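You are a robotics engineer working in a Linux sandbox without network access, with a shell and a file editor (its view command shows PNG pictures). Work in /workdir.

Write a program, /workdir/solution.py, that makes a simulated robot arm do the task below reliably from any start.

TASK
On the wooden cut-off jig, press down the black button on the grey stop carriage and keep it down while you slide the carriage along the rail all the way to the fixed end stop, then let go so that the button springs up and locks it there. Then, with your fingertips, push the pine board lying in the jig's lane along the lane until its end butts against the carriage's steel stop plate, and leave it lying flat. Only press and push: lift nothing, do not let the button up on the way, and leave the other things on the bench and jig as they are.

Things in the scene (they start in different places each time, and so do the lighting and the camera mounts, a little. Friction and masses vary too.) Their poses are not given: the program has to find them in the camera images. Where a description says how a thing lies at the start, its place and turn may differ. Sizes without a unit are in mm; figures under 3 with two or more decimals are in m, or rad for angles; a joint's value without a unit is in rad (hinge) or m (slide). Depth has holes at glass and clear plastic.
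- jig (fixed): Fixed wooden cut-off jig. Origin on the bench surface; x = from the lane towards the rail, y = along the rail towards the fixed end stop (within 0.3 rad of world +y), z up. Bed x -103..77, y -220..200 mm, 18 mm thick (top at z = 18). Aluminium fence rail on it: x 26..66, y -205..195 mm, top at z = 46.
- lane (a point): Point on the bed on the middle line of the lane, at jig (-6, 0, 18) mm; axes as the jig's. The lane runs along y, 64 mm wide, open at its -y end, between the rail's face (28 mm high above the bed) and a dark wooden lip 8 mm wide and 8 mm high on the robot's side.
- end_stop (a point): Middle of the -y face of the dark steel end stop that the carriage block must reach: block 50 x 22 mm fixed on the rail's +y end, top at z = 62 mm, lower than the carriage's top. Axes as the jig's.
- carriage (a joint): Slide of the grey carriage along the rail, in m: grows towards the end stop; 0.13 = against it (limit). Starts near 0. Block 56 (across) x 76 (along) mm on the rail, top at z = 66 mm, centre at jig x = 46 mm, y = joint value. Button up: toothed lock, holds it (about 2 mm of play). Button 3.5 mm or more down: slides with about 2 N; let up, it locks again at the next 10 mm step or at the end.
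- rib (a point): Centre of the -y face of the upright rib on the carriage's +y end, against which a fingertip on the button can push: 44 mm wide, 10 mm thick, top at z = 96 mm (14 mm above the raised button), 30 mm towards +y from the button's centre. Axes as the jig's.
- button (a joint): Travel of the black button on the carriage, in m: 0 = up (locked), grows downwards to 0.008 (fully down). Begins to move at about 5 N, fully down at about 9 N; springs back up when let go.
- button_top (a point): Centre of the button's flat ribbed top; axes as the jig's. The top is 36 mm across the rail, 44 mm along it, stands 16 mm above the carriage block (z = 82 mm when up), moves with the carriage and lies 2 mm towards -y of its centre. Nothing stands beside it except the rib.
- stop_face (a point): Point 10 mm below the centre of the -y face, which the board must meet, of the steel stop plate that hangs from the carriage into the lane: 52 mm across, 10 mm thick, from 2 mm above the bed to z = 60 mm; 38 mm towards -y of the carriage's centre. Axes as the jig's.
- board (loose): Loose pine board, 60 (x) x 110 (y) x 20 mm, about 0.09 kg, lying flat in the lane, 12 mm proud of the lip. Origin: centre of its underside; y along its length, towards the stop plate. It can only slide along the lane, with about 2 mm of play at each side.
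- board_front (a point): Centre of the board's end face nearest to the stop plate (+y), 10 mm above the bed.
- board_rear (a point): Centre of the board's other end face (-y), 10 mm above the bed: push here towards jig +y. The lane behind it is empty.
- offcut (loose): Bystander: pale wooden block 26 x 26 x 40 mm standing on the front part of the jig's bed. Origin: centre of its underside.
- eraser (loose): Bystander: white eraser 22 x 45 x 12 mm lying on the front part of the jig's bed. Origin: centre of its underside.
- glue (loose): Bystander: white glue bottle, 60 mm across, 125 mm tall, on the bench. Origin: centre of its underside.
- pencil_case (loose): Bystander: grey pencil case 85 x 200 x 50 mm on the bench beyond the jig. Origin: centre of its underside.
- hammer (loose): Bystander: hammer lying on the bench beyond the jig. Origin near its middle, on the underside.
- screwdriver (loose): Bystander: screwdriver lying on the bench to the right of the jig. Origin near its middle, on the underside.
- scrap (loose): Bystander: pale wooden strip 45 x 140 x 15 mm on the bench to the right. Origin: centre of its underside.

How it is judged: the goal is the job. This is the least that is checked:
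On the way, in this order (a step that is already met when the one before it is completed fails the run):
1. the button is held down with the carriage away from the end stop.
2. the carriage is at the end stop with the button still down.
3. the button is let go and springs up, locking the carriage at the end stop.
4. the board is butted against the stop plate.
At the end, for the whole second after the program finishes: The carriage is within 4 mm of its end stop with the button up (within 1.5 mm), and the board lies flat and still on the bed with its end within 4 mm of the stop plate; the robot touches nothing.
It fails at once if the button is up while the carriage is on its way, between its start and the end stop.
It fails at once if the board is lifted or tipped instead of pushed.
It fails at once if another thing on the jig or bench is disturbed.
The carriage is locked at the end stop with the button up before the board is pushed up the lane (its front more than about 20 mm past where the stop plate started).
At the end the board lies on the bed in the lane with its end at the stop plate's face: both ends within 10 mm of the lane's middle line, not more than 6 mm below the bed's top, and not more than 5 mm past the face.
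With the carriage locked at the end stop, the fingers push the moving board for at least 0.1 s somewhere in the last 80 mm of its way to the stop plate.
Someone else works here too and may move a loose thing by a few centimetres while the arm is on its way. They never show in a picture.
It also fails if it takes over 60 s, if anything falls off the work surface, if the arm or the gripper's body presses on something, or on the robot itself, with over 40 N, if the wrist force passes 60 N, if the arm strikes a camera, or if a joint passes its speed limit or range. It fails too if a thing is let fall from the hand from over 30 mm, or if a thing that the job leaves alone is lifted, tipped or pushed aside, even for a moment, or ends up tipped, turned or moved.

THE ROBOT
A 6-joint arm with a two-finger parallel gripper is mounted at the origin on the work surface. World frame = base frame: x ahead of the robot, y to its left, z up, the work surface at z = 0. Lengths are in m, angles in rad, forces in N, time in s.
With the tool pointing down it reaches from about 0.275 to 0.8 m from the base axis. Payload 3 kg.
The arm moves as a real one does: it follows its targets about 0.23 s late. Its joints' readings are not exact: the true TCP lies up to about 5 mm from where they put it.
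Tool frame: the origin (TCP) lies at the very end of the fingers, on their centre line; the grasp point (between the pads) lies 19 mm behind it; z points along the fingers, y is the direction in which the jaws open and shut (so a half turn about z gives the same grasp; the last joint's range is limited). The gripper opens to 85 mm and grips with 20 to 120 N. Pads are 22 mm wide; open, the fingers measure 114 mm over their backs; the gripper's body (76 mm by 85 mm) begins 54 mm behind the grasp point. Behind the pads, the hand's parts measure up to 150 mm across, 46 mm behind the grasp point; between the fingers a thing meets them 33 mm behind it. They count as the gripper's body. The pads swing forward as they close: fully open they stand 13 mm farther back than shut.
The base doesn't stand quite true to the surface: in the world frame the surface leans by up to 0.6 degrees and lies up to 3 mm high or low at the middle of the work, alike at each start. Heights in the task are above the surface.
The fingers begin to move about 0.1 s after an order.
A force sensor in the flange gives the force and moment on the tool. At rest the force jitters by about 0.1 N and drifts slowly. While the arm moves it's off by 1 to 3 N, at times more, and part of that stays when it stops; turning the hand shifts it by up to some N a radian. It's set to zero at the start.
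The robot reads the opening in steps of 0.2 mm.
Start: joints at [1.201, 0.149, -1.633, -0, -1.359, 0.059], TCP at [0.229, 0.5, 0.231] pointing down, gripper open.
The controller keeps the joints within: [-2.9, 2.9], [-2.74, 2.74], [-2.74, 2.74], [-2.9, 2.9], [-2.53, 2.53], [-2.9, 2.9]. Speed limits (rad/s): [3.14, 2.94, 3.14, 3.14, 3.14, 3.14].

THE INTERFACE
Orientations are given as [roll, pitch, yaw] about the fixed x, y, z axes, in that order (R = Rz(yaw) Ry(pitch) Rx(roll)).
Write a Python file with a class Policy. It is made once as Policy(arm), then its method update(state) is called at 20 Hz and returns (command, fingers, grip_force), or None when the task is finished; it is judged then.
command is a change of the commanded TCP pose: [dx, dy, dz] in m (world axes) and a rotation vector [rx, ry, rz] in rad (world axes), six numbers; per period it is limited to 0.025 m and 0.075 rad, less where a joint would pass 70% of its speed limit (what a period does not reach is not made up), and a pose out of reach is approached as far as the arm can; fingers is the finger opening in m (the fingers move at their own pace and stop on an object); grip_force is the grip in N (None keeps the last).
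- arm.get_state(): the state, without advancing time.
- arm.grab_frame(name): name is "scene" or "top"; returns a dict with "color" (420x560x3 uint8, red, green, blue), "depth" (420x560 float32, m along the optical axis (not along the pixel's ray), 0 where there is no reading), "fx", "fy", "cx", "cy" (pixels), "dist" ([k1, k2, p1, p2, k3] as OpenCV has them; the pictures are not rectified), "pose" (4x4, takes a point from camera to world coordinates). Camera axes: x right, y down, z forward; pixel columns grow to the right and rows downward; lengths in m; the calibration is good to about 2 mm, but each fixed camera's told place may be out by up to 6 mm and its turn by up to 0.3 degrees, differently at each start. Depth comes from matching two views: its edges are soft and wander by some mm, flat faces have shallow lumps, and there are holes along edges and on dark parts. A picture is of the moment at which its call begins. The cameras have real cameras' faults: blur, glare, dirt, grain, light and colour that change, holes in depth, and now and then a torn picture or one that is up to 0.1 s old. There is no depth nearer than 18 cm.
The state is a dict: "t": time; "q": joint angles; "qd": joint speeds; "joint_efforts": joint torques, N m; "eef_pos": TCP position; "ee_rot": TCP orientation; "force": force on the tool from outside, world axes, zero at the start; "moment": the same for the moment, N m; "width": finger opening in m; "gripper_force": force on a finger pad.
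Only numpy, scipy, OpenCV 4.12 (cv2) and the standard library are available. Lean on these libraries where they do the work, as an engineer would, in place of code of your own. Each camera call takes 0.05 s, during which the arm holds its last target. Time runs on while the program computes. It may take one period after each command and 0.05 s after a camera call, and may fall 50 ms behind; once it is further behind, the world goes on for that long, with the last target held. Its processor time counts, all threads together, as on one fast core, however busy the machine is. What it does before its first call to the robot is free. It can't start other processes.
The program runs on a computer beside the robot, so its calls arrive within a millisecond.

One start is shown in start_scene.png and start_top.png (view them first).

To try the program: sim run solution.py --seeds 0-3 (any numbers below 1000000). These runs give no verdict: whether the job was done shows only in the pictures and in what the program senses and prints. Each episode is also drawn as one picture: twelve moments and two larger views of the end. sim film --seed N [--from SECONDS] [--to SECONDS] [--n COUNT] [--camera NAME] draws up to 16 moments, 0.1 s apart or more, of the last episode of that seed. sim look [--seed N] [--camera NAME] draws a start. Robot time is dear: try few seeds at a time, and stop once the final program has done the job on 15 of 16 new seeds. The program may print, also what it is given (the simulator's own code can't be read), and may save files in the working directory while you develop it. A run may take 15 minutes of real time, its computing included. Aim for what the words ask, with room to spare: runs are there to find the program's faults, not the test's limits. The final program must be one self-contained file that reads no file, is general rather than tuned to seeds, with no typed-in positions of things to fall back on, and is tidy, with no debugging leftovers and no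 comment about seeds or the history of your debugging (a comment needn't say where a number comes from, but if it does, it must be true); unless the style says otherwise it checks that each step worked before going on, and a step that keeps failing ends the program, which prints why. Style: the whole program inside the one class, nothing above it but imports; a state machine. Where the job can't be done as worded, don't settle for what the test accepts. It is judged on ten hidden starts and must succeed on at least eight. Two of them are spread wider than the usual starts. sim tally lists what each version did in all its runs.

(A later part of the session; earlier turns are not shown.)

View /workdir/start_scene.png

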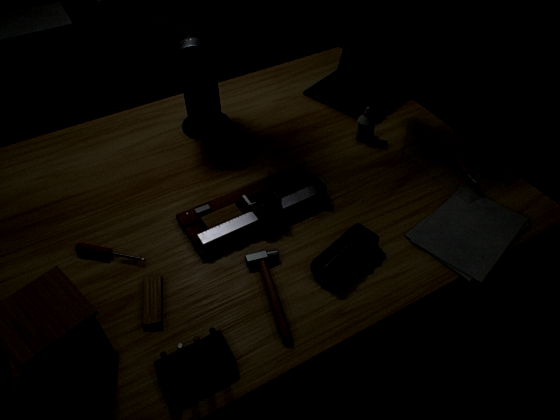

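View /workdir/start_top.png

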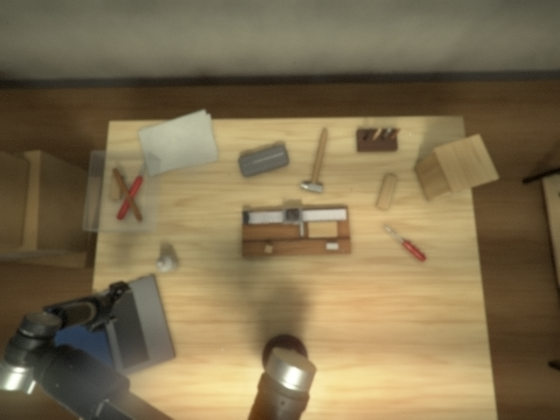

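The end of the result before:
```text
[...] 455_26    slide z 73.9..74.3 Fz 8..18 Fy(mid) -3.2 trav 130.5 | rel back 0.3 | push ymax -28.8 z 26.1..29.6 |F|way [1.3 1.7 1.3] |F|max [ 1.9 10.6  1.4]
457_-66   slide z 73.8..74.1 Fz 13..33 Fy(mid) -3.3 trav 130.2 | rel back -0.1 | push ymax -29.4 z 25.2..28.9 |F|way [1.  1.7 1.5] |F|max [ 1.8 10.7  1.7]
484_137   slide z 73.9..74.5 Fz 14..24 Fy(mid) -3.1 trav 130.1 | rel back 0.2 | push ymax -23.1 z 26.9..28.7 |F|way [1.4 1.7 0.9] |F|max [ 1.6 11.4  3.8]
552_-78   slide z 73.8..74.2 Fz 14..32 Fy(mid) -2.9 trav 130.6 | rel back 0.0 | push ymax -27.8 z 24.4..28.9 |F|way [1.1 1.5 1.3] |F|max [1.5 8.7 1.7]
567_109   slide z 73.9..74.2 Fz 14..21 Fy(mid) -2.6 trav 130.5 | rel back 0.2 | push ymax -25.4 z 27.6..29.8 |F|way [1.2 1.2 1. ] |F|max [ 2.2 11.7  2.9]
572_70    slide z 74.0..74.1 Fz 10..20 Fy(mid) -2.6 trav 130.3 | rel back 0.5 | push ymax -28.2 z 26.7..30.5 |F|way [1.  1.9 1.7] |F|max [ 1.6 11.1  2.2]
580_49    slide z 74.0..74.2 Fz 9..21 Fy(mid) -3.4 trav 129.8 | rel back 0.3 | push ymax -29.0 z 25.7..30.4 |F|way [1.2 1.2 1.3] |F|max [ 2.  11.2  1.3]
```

```bash
cd /workdir; cat > diff.py <<'E'
import pickle,glob,cv2,numpy as np
T=[]
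for fn in sorted(glob.glob('data/l*.pkl')):
    log,pics,frames,rays,sc,top=pickle.load(open(fn,'rb'))
    d=[p[1] for p in pics if p[0]=='scene']; a,b=d[0],d[-1]
    df=np.where((a>0)&(b>0),a-b,0)
    im=cv2.applyColorMap(np.clip(128+df/0.025*128,0,255).astype(np.uint8),cv2.COLORMAP_JET)
    c=sc['color'][...,::-1].astype(float); c=(np.clip(c/np.percentile(c,98),0,1)**.8*255).astype(np.uint8)
    sl=np.s_[90:350,70:430]
    T.append(cv2.resize(np.hstack([c[sl],im[sl]]),None,fx=1.35,fy=1.35))
cv2.imwrite('d.png',np.vstack([np.hstack(T[i:i+2]) for i in range(0,8,2)]))
E
python3 diff.py; sim run solution.py --seeds 300-307
```

View /workdir/d.png

```text
seed 300: ran (39.61 s, 0.16 s of it while the program computed)
  peaks (forces smoothed over 0.04 s; joint_speed as a share of its limit): {'wrist_N': 28.3, 'joint_speed': 0.35}
  printed:
    Done: the carriage is at the end stop and the board is against its plate.
seed 301: ran (40.49 s, 0.74 s of it while the program computed)
  peaks (forces smoothed over 0.04 s; joint_speed as a share of its limit): {'wrist_N': 24.07, 'joint_speed': 0.42}
  printed:
    Done: the carriage is at the end stop and the board is against its plate.
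seed 302: ran (38.83 s, 0.23 s of it while the program computed)
  peaks (forces smoothed over 0.04 s; joint_speed as a share of its limit): {'wrist_N': 23.04, 'joint_speed': 0.36}
  printed:
    Done: the carriage is at the end stop and the board is against its plate.
seed 303: ran (40.67 s, 0.32 s of it while the program computed)
  peaks (forces smoothed over 0.04 s; joint_speed as a share of its limit): {'wrist_N': 23.63, 'joint_speed': 0.3}
  printed:
    Done: the carriage is at the end stop and the board is against its plate.
seed 304: ran (39.78 s, 0.28 s of it while the program computed)
  peaks (forces smoothed over 0.04 s; joint_speed as a share of its limit): {'wrist_N': 21.31, 'joint_speed': 0.37}
  printed:
    Done: the carriage is at the end stop and the board is against its plate.
seed 305: ran (38.95 s, 0.25 s of it while the program computed)
  peaks (forces smoothed over 0.04 s; joint_speed as a share of its limit): {'wrist_N': 16.65, 'joint_speed': 0.35}
  printed:
    Done: the carriage is at the end stop and the board is against its plate.
seed 306: ran (38.59 s, 0.29 s of it while the program computed)
  peaks (forces smoothed over 0.04 s; joint_speed as a share of its limit): {'wrist_N': 29.95, 'joint_speed': 0.41}
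  printed:
    Done: the carriage is at the end stop and the board is against its plate.
seed 307: ran (37.96 s, 0.31 s of it while the program computed)
  peaks (forces smoothed over 0.04 s; joint_speed as a share of its limit): {'wrist_N': 23.62, 'joint_speed': 0.37}
  printed:
    Done: the carriage is at the end stop and the board is against its plate.
seed 300 drawn, picture: /workdir/pics/film_34_300.png
seed 301 drawn, picture: /workdir/pics/film_34_301.png
seed 302 drawn, picture: /workdir/pics/film_34_302.png
seed 303 drawn, picture: /workdir/pics/film_34_303.png
seed 304 drawn, picture: /workdir/pics/film_34_304.png
seed 305 drawn, picture: /workdir/pics/film_34_305.png
seed 306 drawn, picture: /workdir/pics/film_34_306.png
seed 307 drawn, picture: /workdir/pics/film_34_307.png
8 run
```

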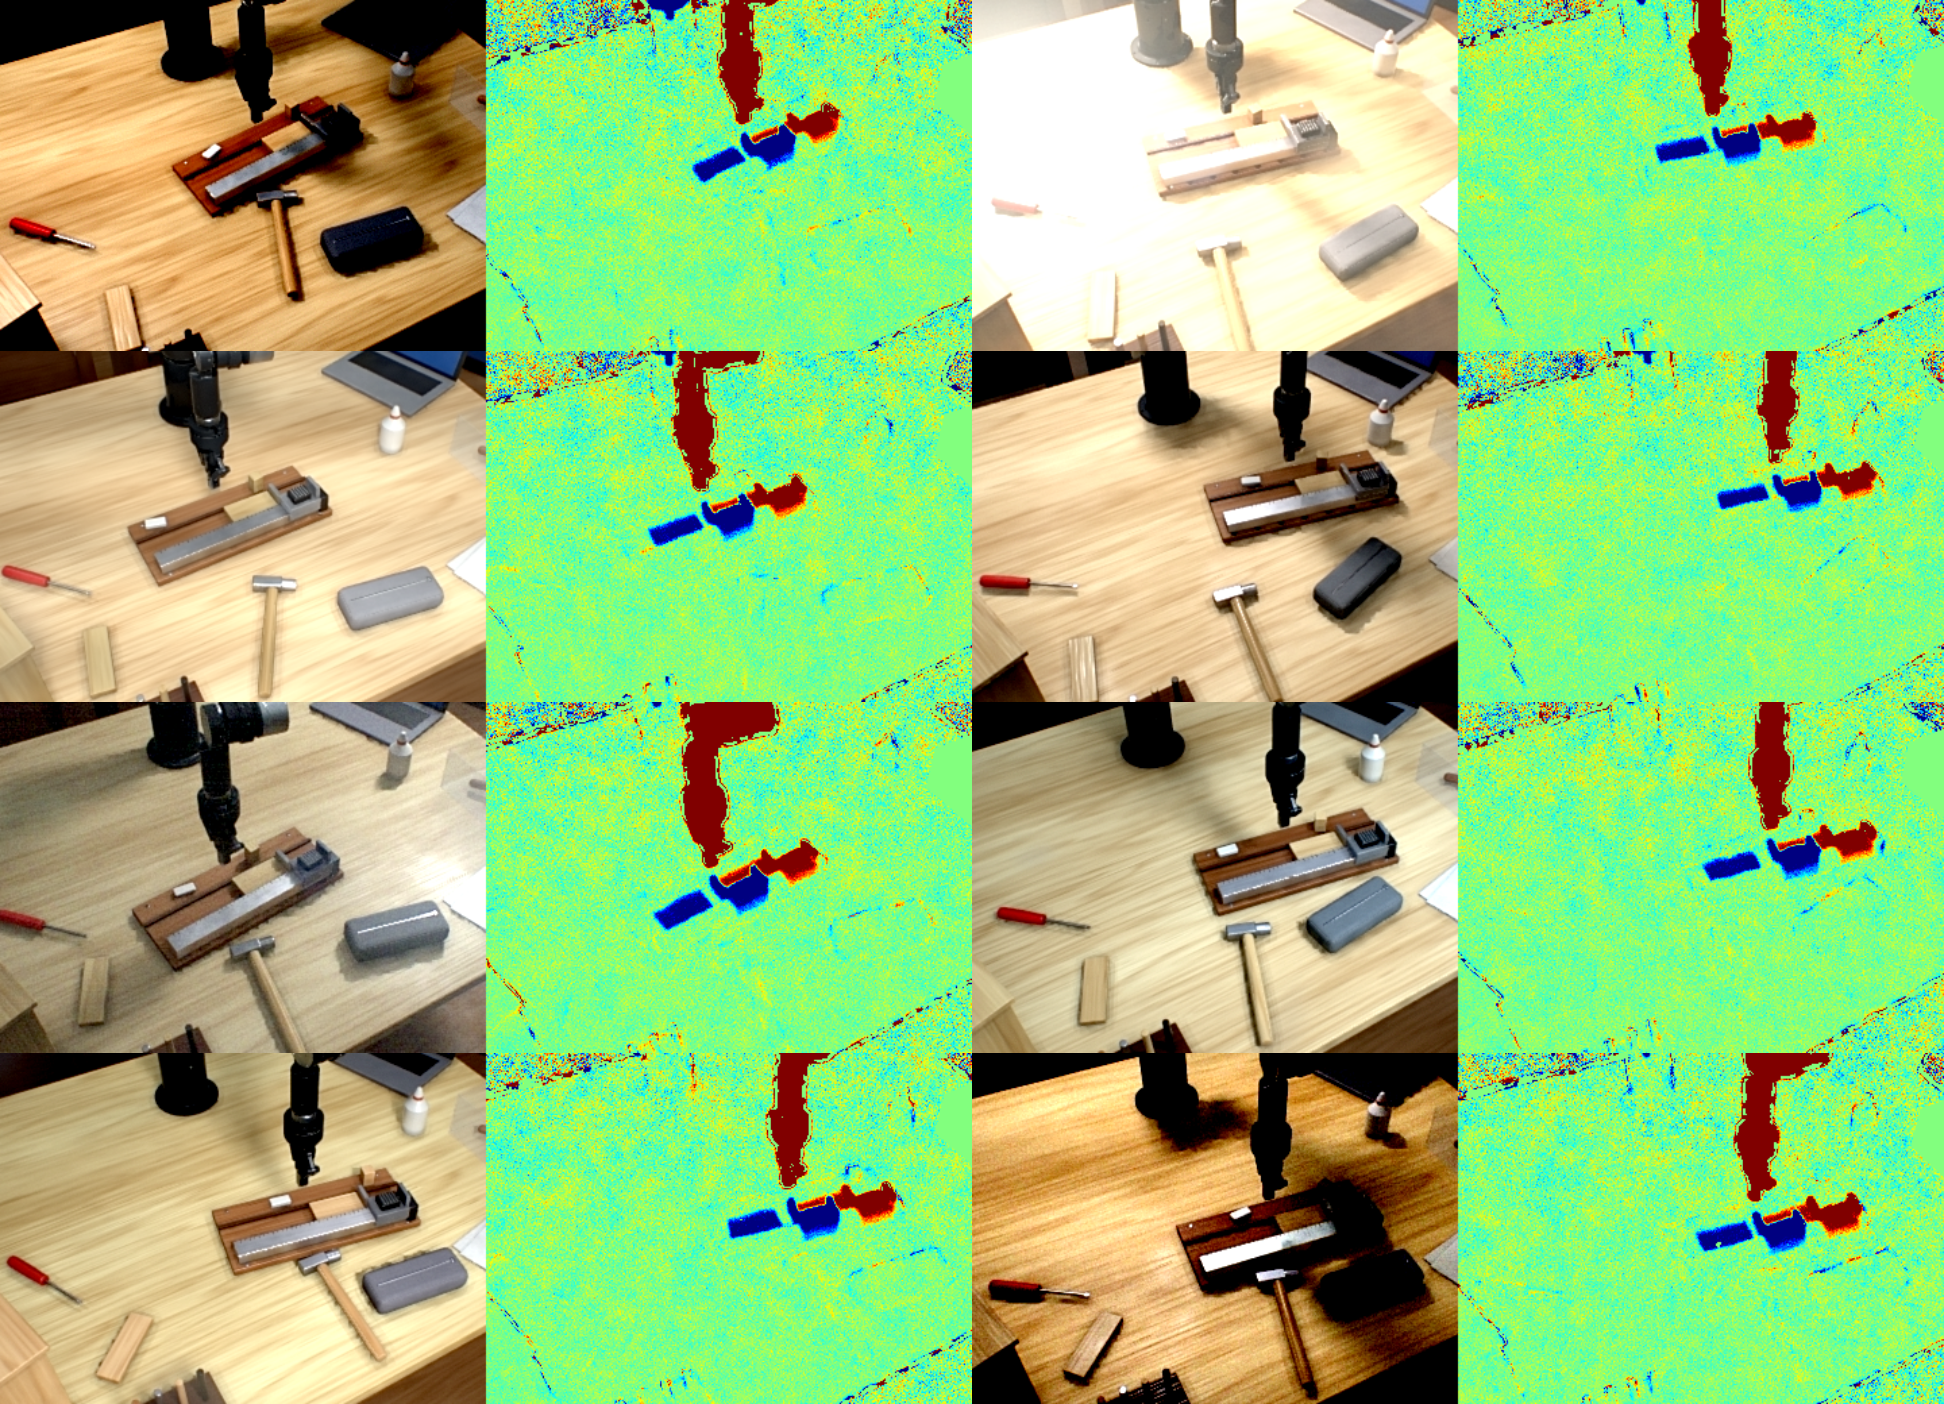

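```bash
cd /workdir; python3 - <<'E'
import cv2,numpy as np
T=[]
for s in range(300,308):
    im=cv2.imread(f'pics/film_34_{s}.png')
    a=cv2.resize(im[:225,:300],(600,450),interpolation=cv2.INTER_CUBIC); b=im[675:,600:]
    T.append(cv2.resize(np.hstack([x[100:350,90:450] for x in (a,b)]),None,fx=1.35,fy=1.35,interpolation=cv2.INTER_CUBIC))
cv2.imwrite('d.png',np.vstack([np.hstack(T[i:i+2]) for i in range(0,8,2)]))
E
sed -n 1,290p solution.py; sim tally
```

View /workdir/d.png

```text
import cv2
import numpy as np
from scipy.optimize import least_squares
from scipy.spatial.transform import Rotation


class Policy:
    """Sets the jig's stop carriage at the end stop, then pushes the board up to its plate.

    A box model of the jig is fitted to the depth of both cameras, and every contact is
    made by feel with the shut fingertips. Each state of the machine is a generator that
    yields one command per period and returns the next state, or None to end the program.
    Positions are in the jig's frame unless named otherwise.
    """

    # Boxes (x0, x1, y0, y1, z0, z1); the carriage and the board are centred on y = 0.
    FIXED = 1e-3 * np.array([
        [-103, 77, -220, 200, 0, 18],    # bed
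        [26, 66, -205, 195, 18, 46],     # rail
        [-46, -38, -220, 200, 18, 26],   # lip
        [21, 71, 168, 190, 18, 62]])     # end stop
    CARRIAGE = 1e-3 * np.array([
        [18, 74, -38, 38, 36, 66],       # block
        [28, 64, -24, 20, 66, 82],       # button
        [24, 68, 28, 38, 66, 96],        # rib
        [-32, 20, -38, -28, 20, 60]])    # stop plate
    BOARD = 1e-3 * np.array([[-36, 24, -55, 55, 18, 38]])
    SHIFT = np.array([0, 0, 1, 1, 0, 0])
    RAIL_X, LANE_X = 0.046, -0.006
    BUTTON_Y, BUTTON_Z, BUTTON_STROKE = -0.002, 0.082, 0.008
    BOTTOM_Z = BUTTON_Z - BUTTON_STROKE
    CARRIAGE_END, BOARD_HALF = 0.13, 0.055
    BOARD_END = CARRIAGE_END - 0.038 - BOARD_HALF

    ALONG, UP = np.array([0.0, 1.0, 0.0]), np.array([0.0, 0.0, 1.0])
    CLEAR_Z = 0.125        # fingertips above everything on the jig
    LANE_HOVER_Z = 0.07
    PUSH_Z = 0.028
    RUN_UP = 0.04          # from the fingers' centre line to the board's rear on the way down
    FINGER_HALF = 0.011

    TOUCH_FORCE = 3.5
    BOTTOM_FORCE = 13.0    # more than the button's spring can bear
    STOP_FORCE = 7.0
    JAM_FORCE = 20.0

    CAMERAS = ("scene", "top")
    PERIOD = 0.05
    ATTEMPTS = 3
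    TIME_LIMIT = 58.0

    def __init__(self, arm):
        self.arm = arm
        self.sensed = arm.get_state()
        self.target = self.attitude = None                  # commanded TCP pose, world frame
        self.take_pose_as_target()
        self.force_zero = np.zeros(3)
        self.rays = {}
        self.seen_frames = {}                               # the jig's frame as each camera has it
        self.rot = self.origin = None
        self.carriage = self.board = None
        self.aim_y = self.BUTTON_Y
        self.failures = {}
        self.state = self.locate()

    def update(self, state):
        self.sensed = state
        if state["t"] > self.TIME_LIMIT:
            print("Stopped: out of time.")
            return None
        while True:
            try:
                return next(self.state), 0.0, 60.0
            except StopIteration as end:
                if end.value is None:
                    return None
                self.state = end.value()

    def retry(self, state, why):
        """The state to try again from, or None once that has been tried too often."""
        self.failures[state] = self.failures.get(state, 0) + 1
        if self.failures[state] >= self.ATTEMPTS:
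            print(f"Stopped: {why}.")
            return None
        print(f"Trying again: {why}.")
        return state

    # ------------------------------------------------------------------ states

    def locate(self):
        yield from self.wait(0.1)
        fits = {name: self.fit_jig(self.capture(name, 5)) for name in self.CAMERAS}
        fits = {name: fit for name, fit in fits.items() if fit is not None}
        if not fits:
            return self.retry(self.locate, "neither camera finds the jig")
        values = np.array(list(fits.values()))
        if np.ptp(values[:, :2], axis=0).max() > 0.03 or np.ptp(values[:, 2]) > 0.05:
            return self.retry(self.locate, "the cameras disagree about the jig")
        self.seen_frames = {name: self.jig_frame(*fit[:6]) for name, fit in fits.items()}
        mean = values.mean(axis=0)
        self.rot, self.origin = self.jig_frame(*mean[:6])
        self.carriage, self.board = mean[6:]
        return self.cross_bench

    def cross_bench(self):
        """Travel at the starting height, turning the fingers' flat sides towards the end stop.

        Their backs taper, and would wedge on the board's top edge.
        """
        down = Rotation.from_matrix(self.rot) * Rotation.from_euler("xz", [np.pi, np.pi / 2])
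        yield from self.move([self.RAIL_X, self.carriage, self.tip()[2]], 0.25, down)
        if np.linalg.norm(self.commanded() - self.tip()) > 0.004:
            self.take_pose_as_target()
            return self.retry(self.cross_bench, "the arm did not arrive above the carriage")
        return self.press_button

    def press_button(self):
        """Feel for the button's top, then for the bottom of its stroke."""
        above = [self.RAIL_X, self.carriage + self.aim_y]
        yield from self.move([*above, self.CLEAR_Z], 0.15)
        yield from self.move([*above, self.BUTTON_Z + 0.025], 0.05)
        yield from self.settle()
        pressed = yield from self.feel(-self.UP, 0.01, self.tip()[2] - self.BOTTOM_Z + 0.012, self.TOUCH_FORCE)
        touch_z = self.tip()[2]
        if pressed:
            pressed = yield from self.feel(-self.UP, 0.004, self.BUTTON_STROKE + 0.006, self.BOTTOM_FORCE)
        if pressed and touch_z - self.tip()[2] > self.BUTTON_STROKE / 2:
            # The bottom of the stroke is a better height reference than the cameras give.
            self.origin = self.origin + self.rot @ self.UP * (self.tip()[2] - self.BOTTOM_Z)
            return self.slide_carriage
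        self.aim_y += -0.008 if touch_z > self.BUTTON_Z + 0.006 else 0.008
        yield from self.rise()
        return self.retry(self.press_button, "the button did not give under the fingers")

    def slide_carriage(self):
        """Drag the carriage until it meets the end stop, keeping the button on its bottom."""
        end = self.tip()[1] + self.CARRIAGE_END - self.carriage
        speed = 0.0
        yield self.nudge(0.001 * self.UP)       # the bottom is hard: take some of the load off it
        while self.commanded()[1] < end + 0.04:
            force, left = self.force(), end - self.tip()[1]
            if -force[1] > (self.STOP_FORCE if left < 0.006 else self.JAM_FORCE):
                break
            height = self.commanded()[2] - self.BOTTOM_Z
            lift = 0.0
            if force[2] > self.JAM_FORCE and height < 0.0025:
                lift = 0.004
            elif self.tip()[2] > self.BOTTOM_Z + 0.0008 and height > -0.002:
                lift = -0.003
            speed = min(speed + 0.001, np.clip(1.5 * (left - 0.006), 0.006, 0.035))
            yield self.nudge(self.PERIOD * (speed * self.ALONG + lift * self.UP))
        self.carriage = min(self.CARRIAGE_END + self.tip()[1] - end, self.CARRIAGE_END)
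        yield self.ease_off(self.ALONG, 0.001)
        return self.release_button

    def release_button(self):
        """Rise slowly while still leaning on the end stop, and feel the button follow the fingers up."""
        felt = []
        for command in self.move(self.commanded() + 0.025 * self.UP, 0.014):
            yield command
            felt.append((self.tip()[2], self.force()[2]))
        heights, loads = np.transpose(felt)
        followed = heights[loads > np.mean(loads[-4:]) + 2.5]
        yield from self.rise()
        if followed.max(initial=0.0) < self.BUTTON_Z - 0.003:
            return self.retry(self.press_button, "the button did not spring up")
        yield from self.move([self.LANE_X, self.behind_board(), self.CLEAR_Z], 0.25)
        return self.check_carriage

    def check_carriage(self):
        yield from self.wait(0.3)
        if not self.observe():
            return self.retry(self.check_carriage, "the carriage and the board cannot be seen")
        if self.carriage < self.CARRIAGE_END - 0.005:
            return self.retry(self.press_button, "the carriage is not at the end stop")
        return self.enter_lane

    def enter_lane(self):
        """Come down behind the board, with a last look in case it has been moved."""
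        yield from self.move([self.LANE_X, self.behind_board(), self.commanded()[2]], 0.15)
        yield from self.move([*self.commanded()[:2], self.LANE_HOVER_Z], 0.12)
        yield from self.settle()
        if not self.observe():
            return self.retry(self.enter_lane, "the board cannot be seen")
        if self.tip()[1] > self.behind_board() + 0.008:
            return self.retry(self.enter_lane, "the board has moved")
        if (yield from self.feel(-self.UP, 0.025, self.commanded()[2] - self.PUSH_Z, self.TOUCH_FORCE + 1)):
            yield from self.rise()
            return self.retry(self.enter_lane, "something is in the way behind the board")
        return self.push_board

    def push_board(self):
        end = self.BOARD_END - self.BOARD_HALF - self.FINGER_HALF
        yield from self.settle()
        stopped = yield from self.feel(self.ALONG, 0.04, end - 0.025 - self.commanded()[1], self.STOP_FORCE + 3)
        if not stopped:
            yield from self.feel(self.ALONG, 0.008, 0.05, self.STOP_FORCE)
        yield from self.move(self.commanded() - 0.015 * self.ALONG, 0.05)
        yield from self.rise()
        return self.check_board

    def check_board(self):
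        yield from self.wait(0.4)
        if not self.observe():
            return self.retry(self.check_board, "the board cannot be seen")
        if self.board < self.BOARD_END - 0.004:
            return self.retry(self.enter_lane, "the board is not at the stop plate")
        print("Done: the carriage is at the end stop and the board is against its plate.")
        return None

    # ------------------------------------------------------------------ motion

    def take_pose_as_target(self):
        self.target = np.array(self.sensed["eef_pos"])
        self.attitude = Rotation.from_euler("xyz", self.sensed["ee_rot"])

    def tip(self):
        return (self.sensed["eef_pos"] - self.origin) @ self.rot

    def commanded(self):
        return (self.target - self.origin) @ self.rot

    def force(self):
        return (self.sensed["force"] - self.force_zero) @ self.rot

    def behind_board(self):
        return self.board - self.BOARD_HALF - self.RUN_UP

    def nudge(self, step, turn=(0.0, 0.0, 0.0)):
        """The command for a step in the jig's frame and a turn in the world's."""
        step = self.rot @ step
        self.target = self.target + step
        self.attitude = Rotation.from_rotvec(turn) * self.attitude
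        return np.concatenate([step, turn])

    def wait(self, seconds):
        for _ in range(round(seconds / self.PERIOD)):
            yield np.zeros(6)

    def settle(self):
        """Come to rest in free air and zero the force there."""
        yield from self.wait(0.45)
        readings = []
        for command in self.wait(0.2):
            yield command
            readings.append(self.sensed["force"])
        self.force_zero = np.mean(readings, axis=0)

    def move(self, goal, speed, attitude=None):
        """Go along a straight line, easing in and out, and give the arm time to catch up."""
        way = np.asarray(goal) - self.commanded()
        turn = np.zeros(3) if attitude is None else (attitude * self.attitude.inv()).as_rotvec()
        seconds = max(np.linalg.norm(way) / speed, np.linalg.norm(turn) / 0.6, 0.2)
        share = (1 - np.cos(np.linspace(0, np.pi, int(seconds / self.PERIOD) + 2))) / 2
        for part in np.diff(share):
            yield self.nudge(part * way, part * turn)
        for command in self.wait(0.8):
            if np.linalg.norm(self.target - self.sensed["eef_pos"]) < 0.002:
                break
            yield command

    def rise(self):
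        yield from self.move([*self.commanded()[:2], self.CLEAR_Z], 0.1)

    def ease_off(self, direction, lead=0.0):
        """Take back the target's lead over the arm, which would go on building force in a contact."""
        return self.nudge(-max((self.commanded() - self.tip()) @ direction - lead, 0.0) * direction)

    def feel(self, direction, speed, distance, limit):
        """Advance until the force against the motion passes the limit; tell whether it did."""
        pace = 0.004
        while distance > 0:
            pace = min(pace + 0.002, speed)
            step = min(pace * self.PERIOD, distance)
            distance -= step
            yield self.nudge(step * direction)
            if -self.force() @ direction > limit or np.linalg.norm(self.force()) > self.JAM_FORCE:
                yield self.ease_off(direction)
                return True
        return False

    # ------------------------------------------------------------------ vision

    def capture(self, name, count):
        """A view: the camera's place, its pixels' rays and the median of several depth pictures."""
        frames = [self.arm.grab_frame(name) for _ in range(count)]
        stack = np.sort([frame["depth"] for frame in frames], axis=0)
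        middle = np.minimum((count + (stack == 0).sum(axis=0)) // 2, count - 1)
        depth = np.take_along_axis(stack, middle[None], axis=0)[0]
        lens = frames[0]
version 1, grab.py: 8 runs, on seeds 0-7; peak wrist force 0 N, highest fall 0 mm, largest shift of a thing to be left alone 0 mm
version 2, dbg.py: 1 runs, on seeds 0; peak wrist force 39 N, highest fall 0 mm, largest shift of a thing to be left alone 0 mm
version 3, dbg.py: 1 runs, on seeds 0; peak wrist force 17 N, highest fall 0 mm, largest shift of a thing to be left alone 0 mm
version 4, dbg.py: 4 runs, on seeds 0-3; peak wrist force 38 N, highest fall 0 mm, largest shift of a thing to be left alone 0 mm
version 5, dbg.py: 4 runs, on seeds 100-103; peak wrist force 29 N, highest fall 0 mm, largest shift of a thing to be left alone 0 mm
version 6, dbg.py: 8 runs, on seeds 200-207; peak wrist force 33 N, highest fall 0 mm, largest shift of a thing to be left alone 0 mm
version 7, solution.py as it stands: 8 runs, on seeds 300-307; peak wrist force 30 N, highest fall 0 mm, largest shift of a thing to be left alone 0 mm
```

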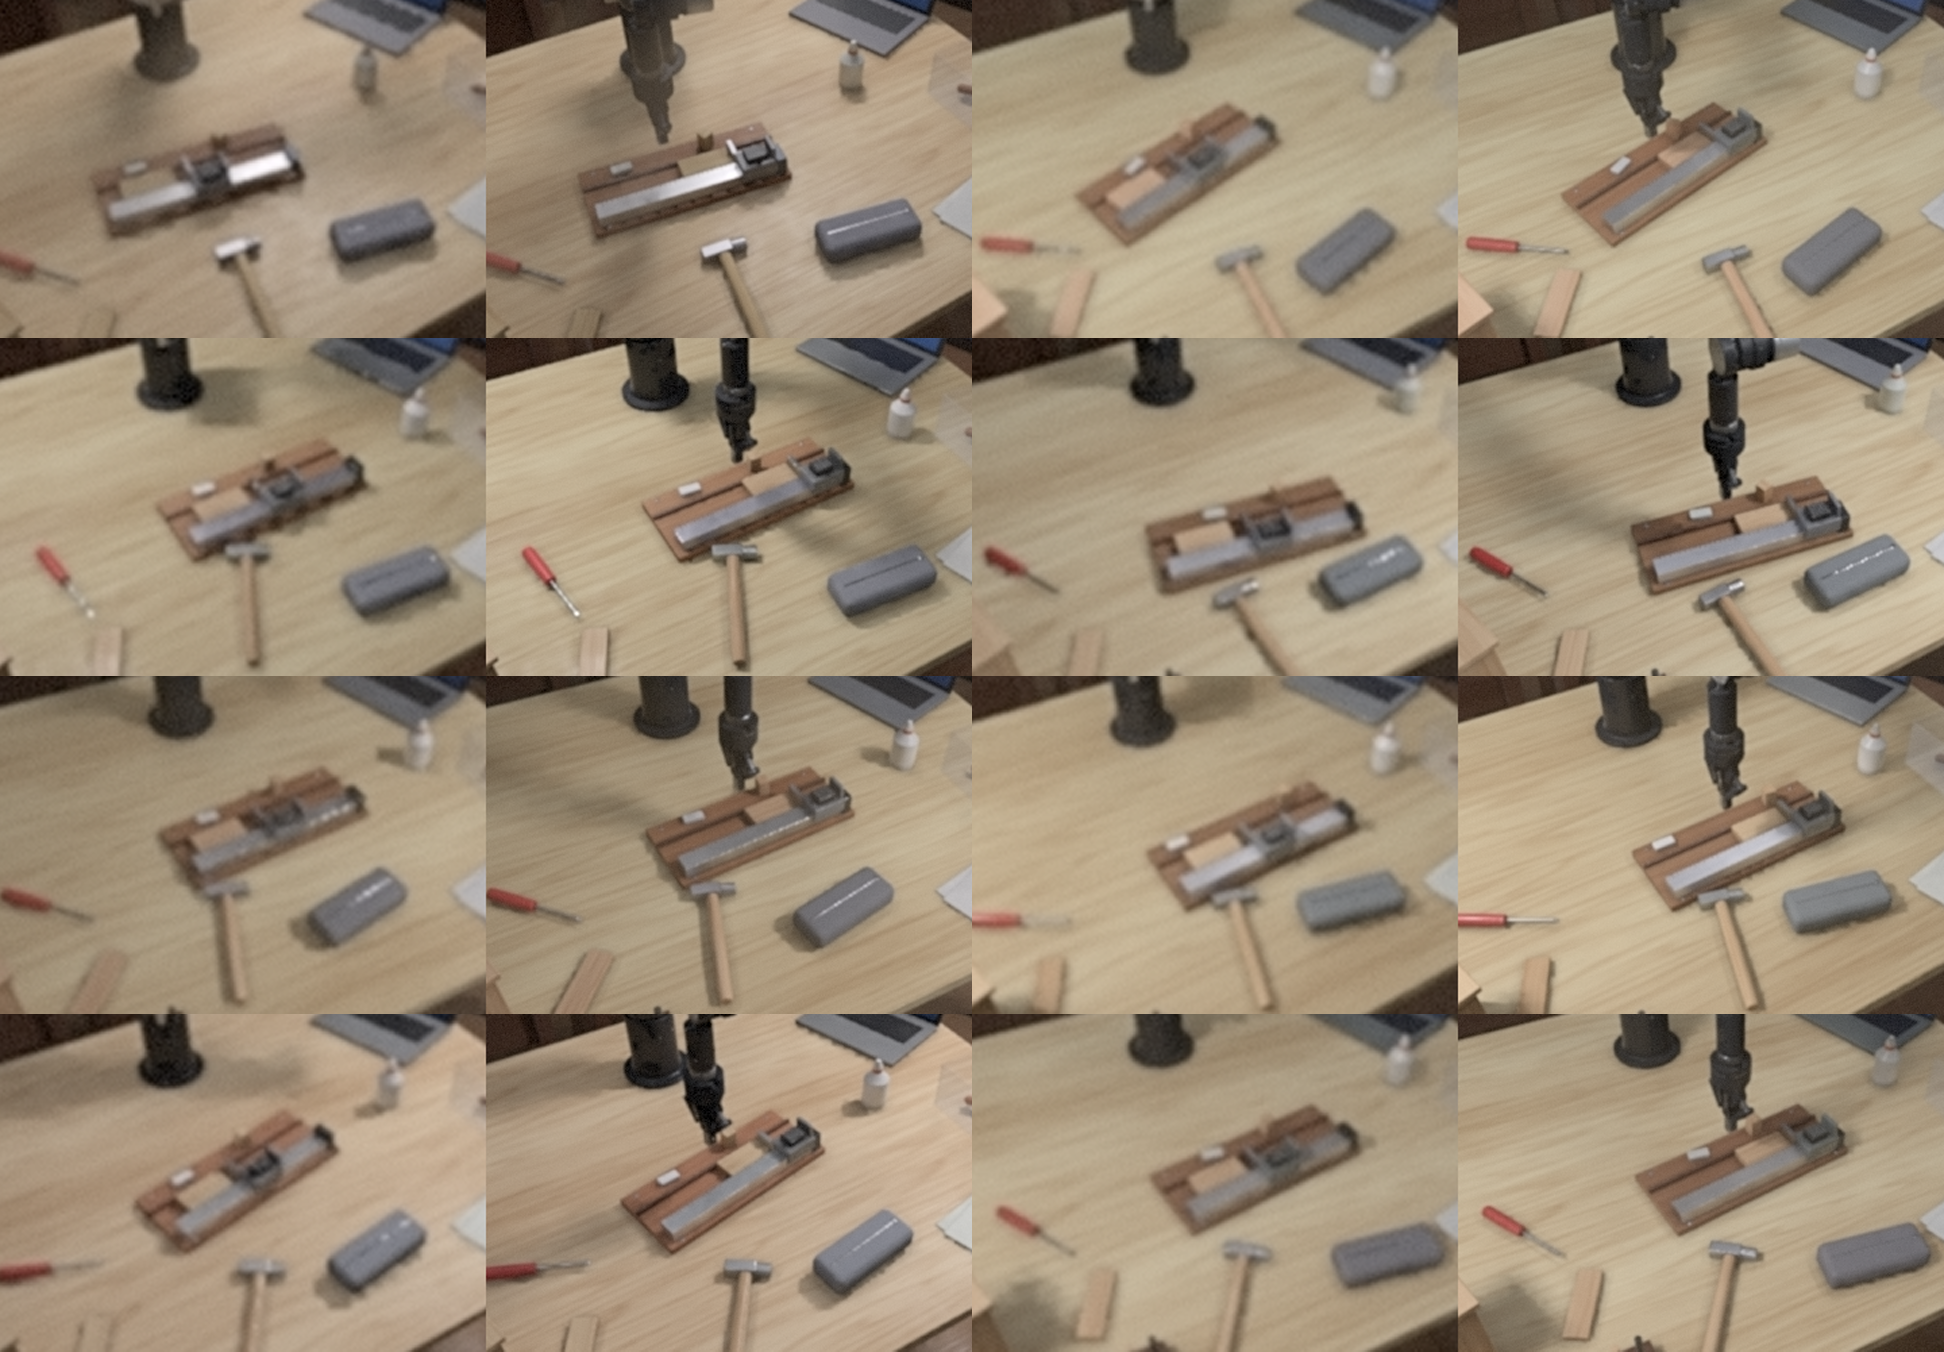

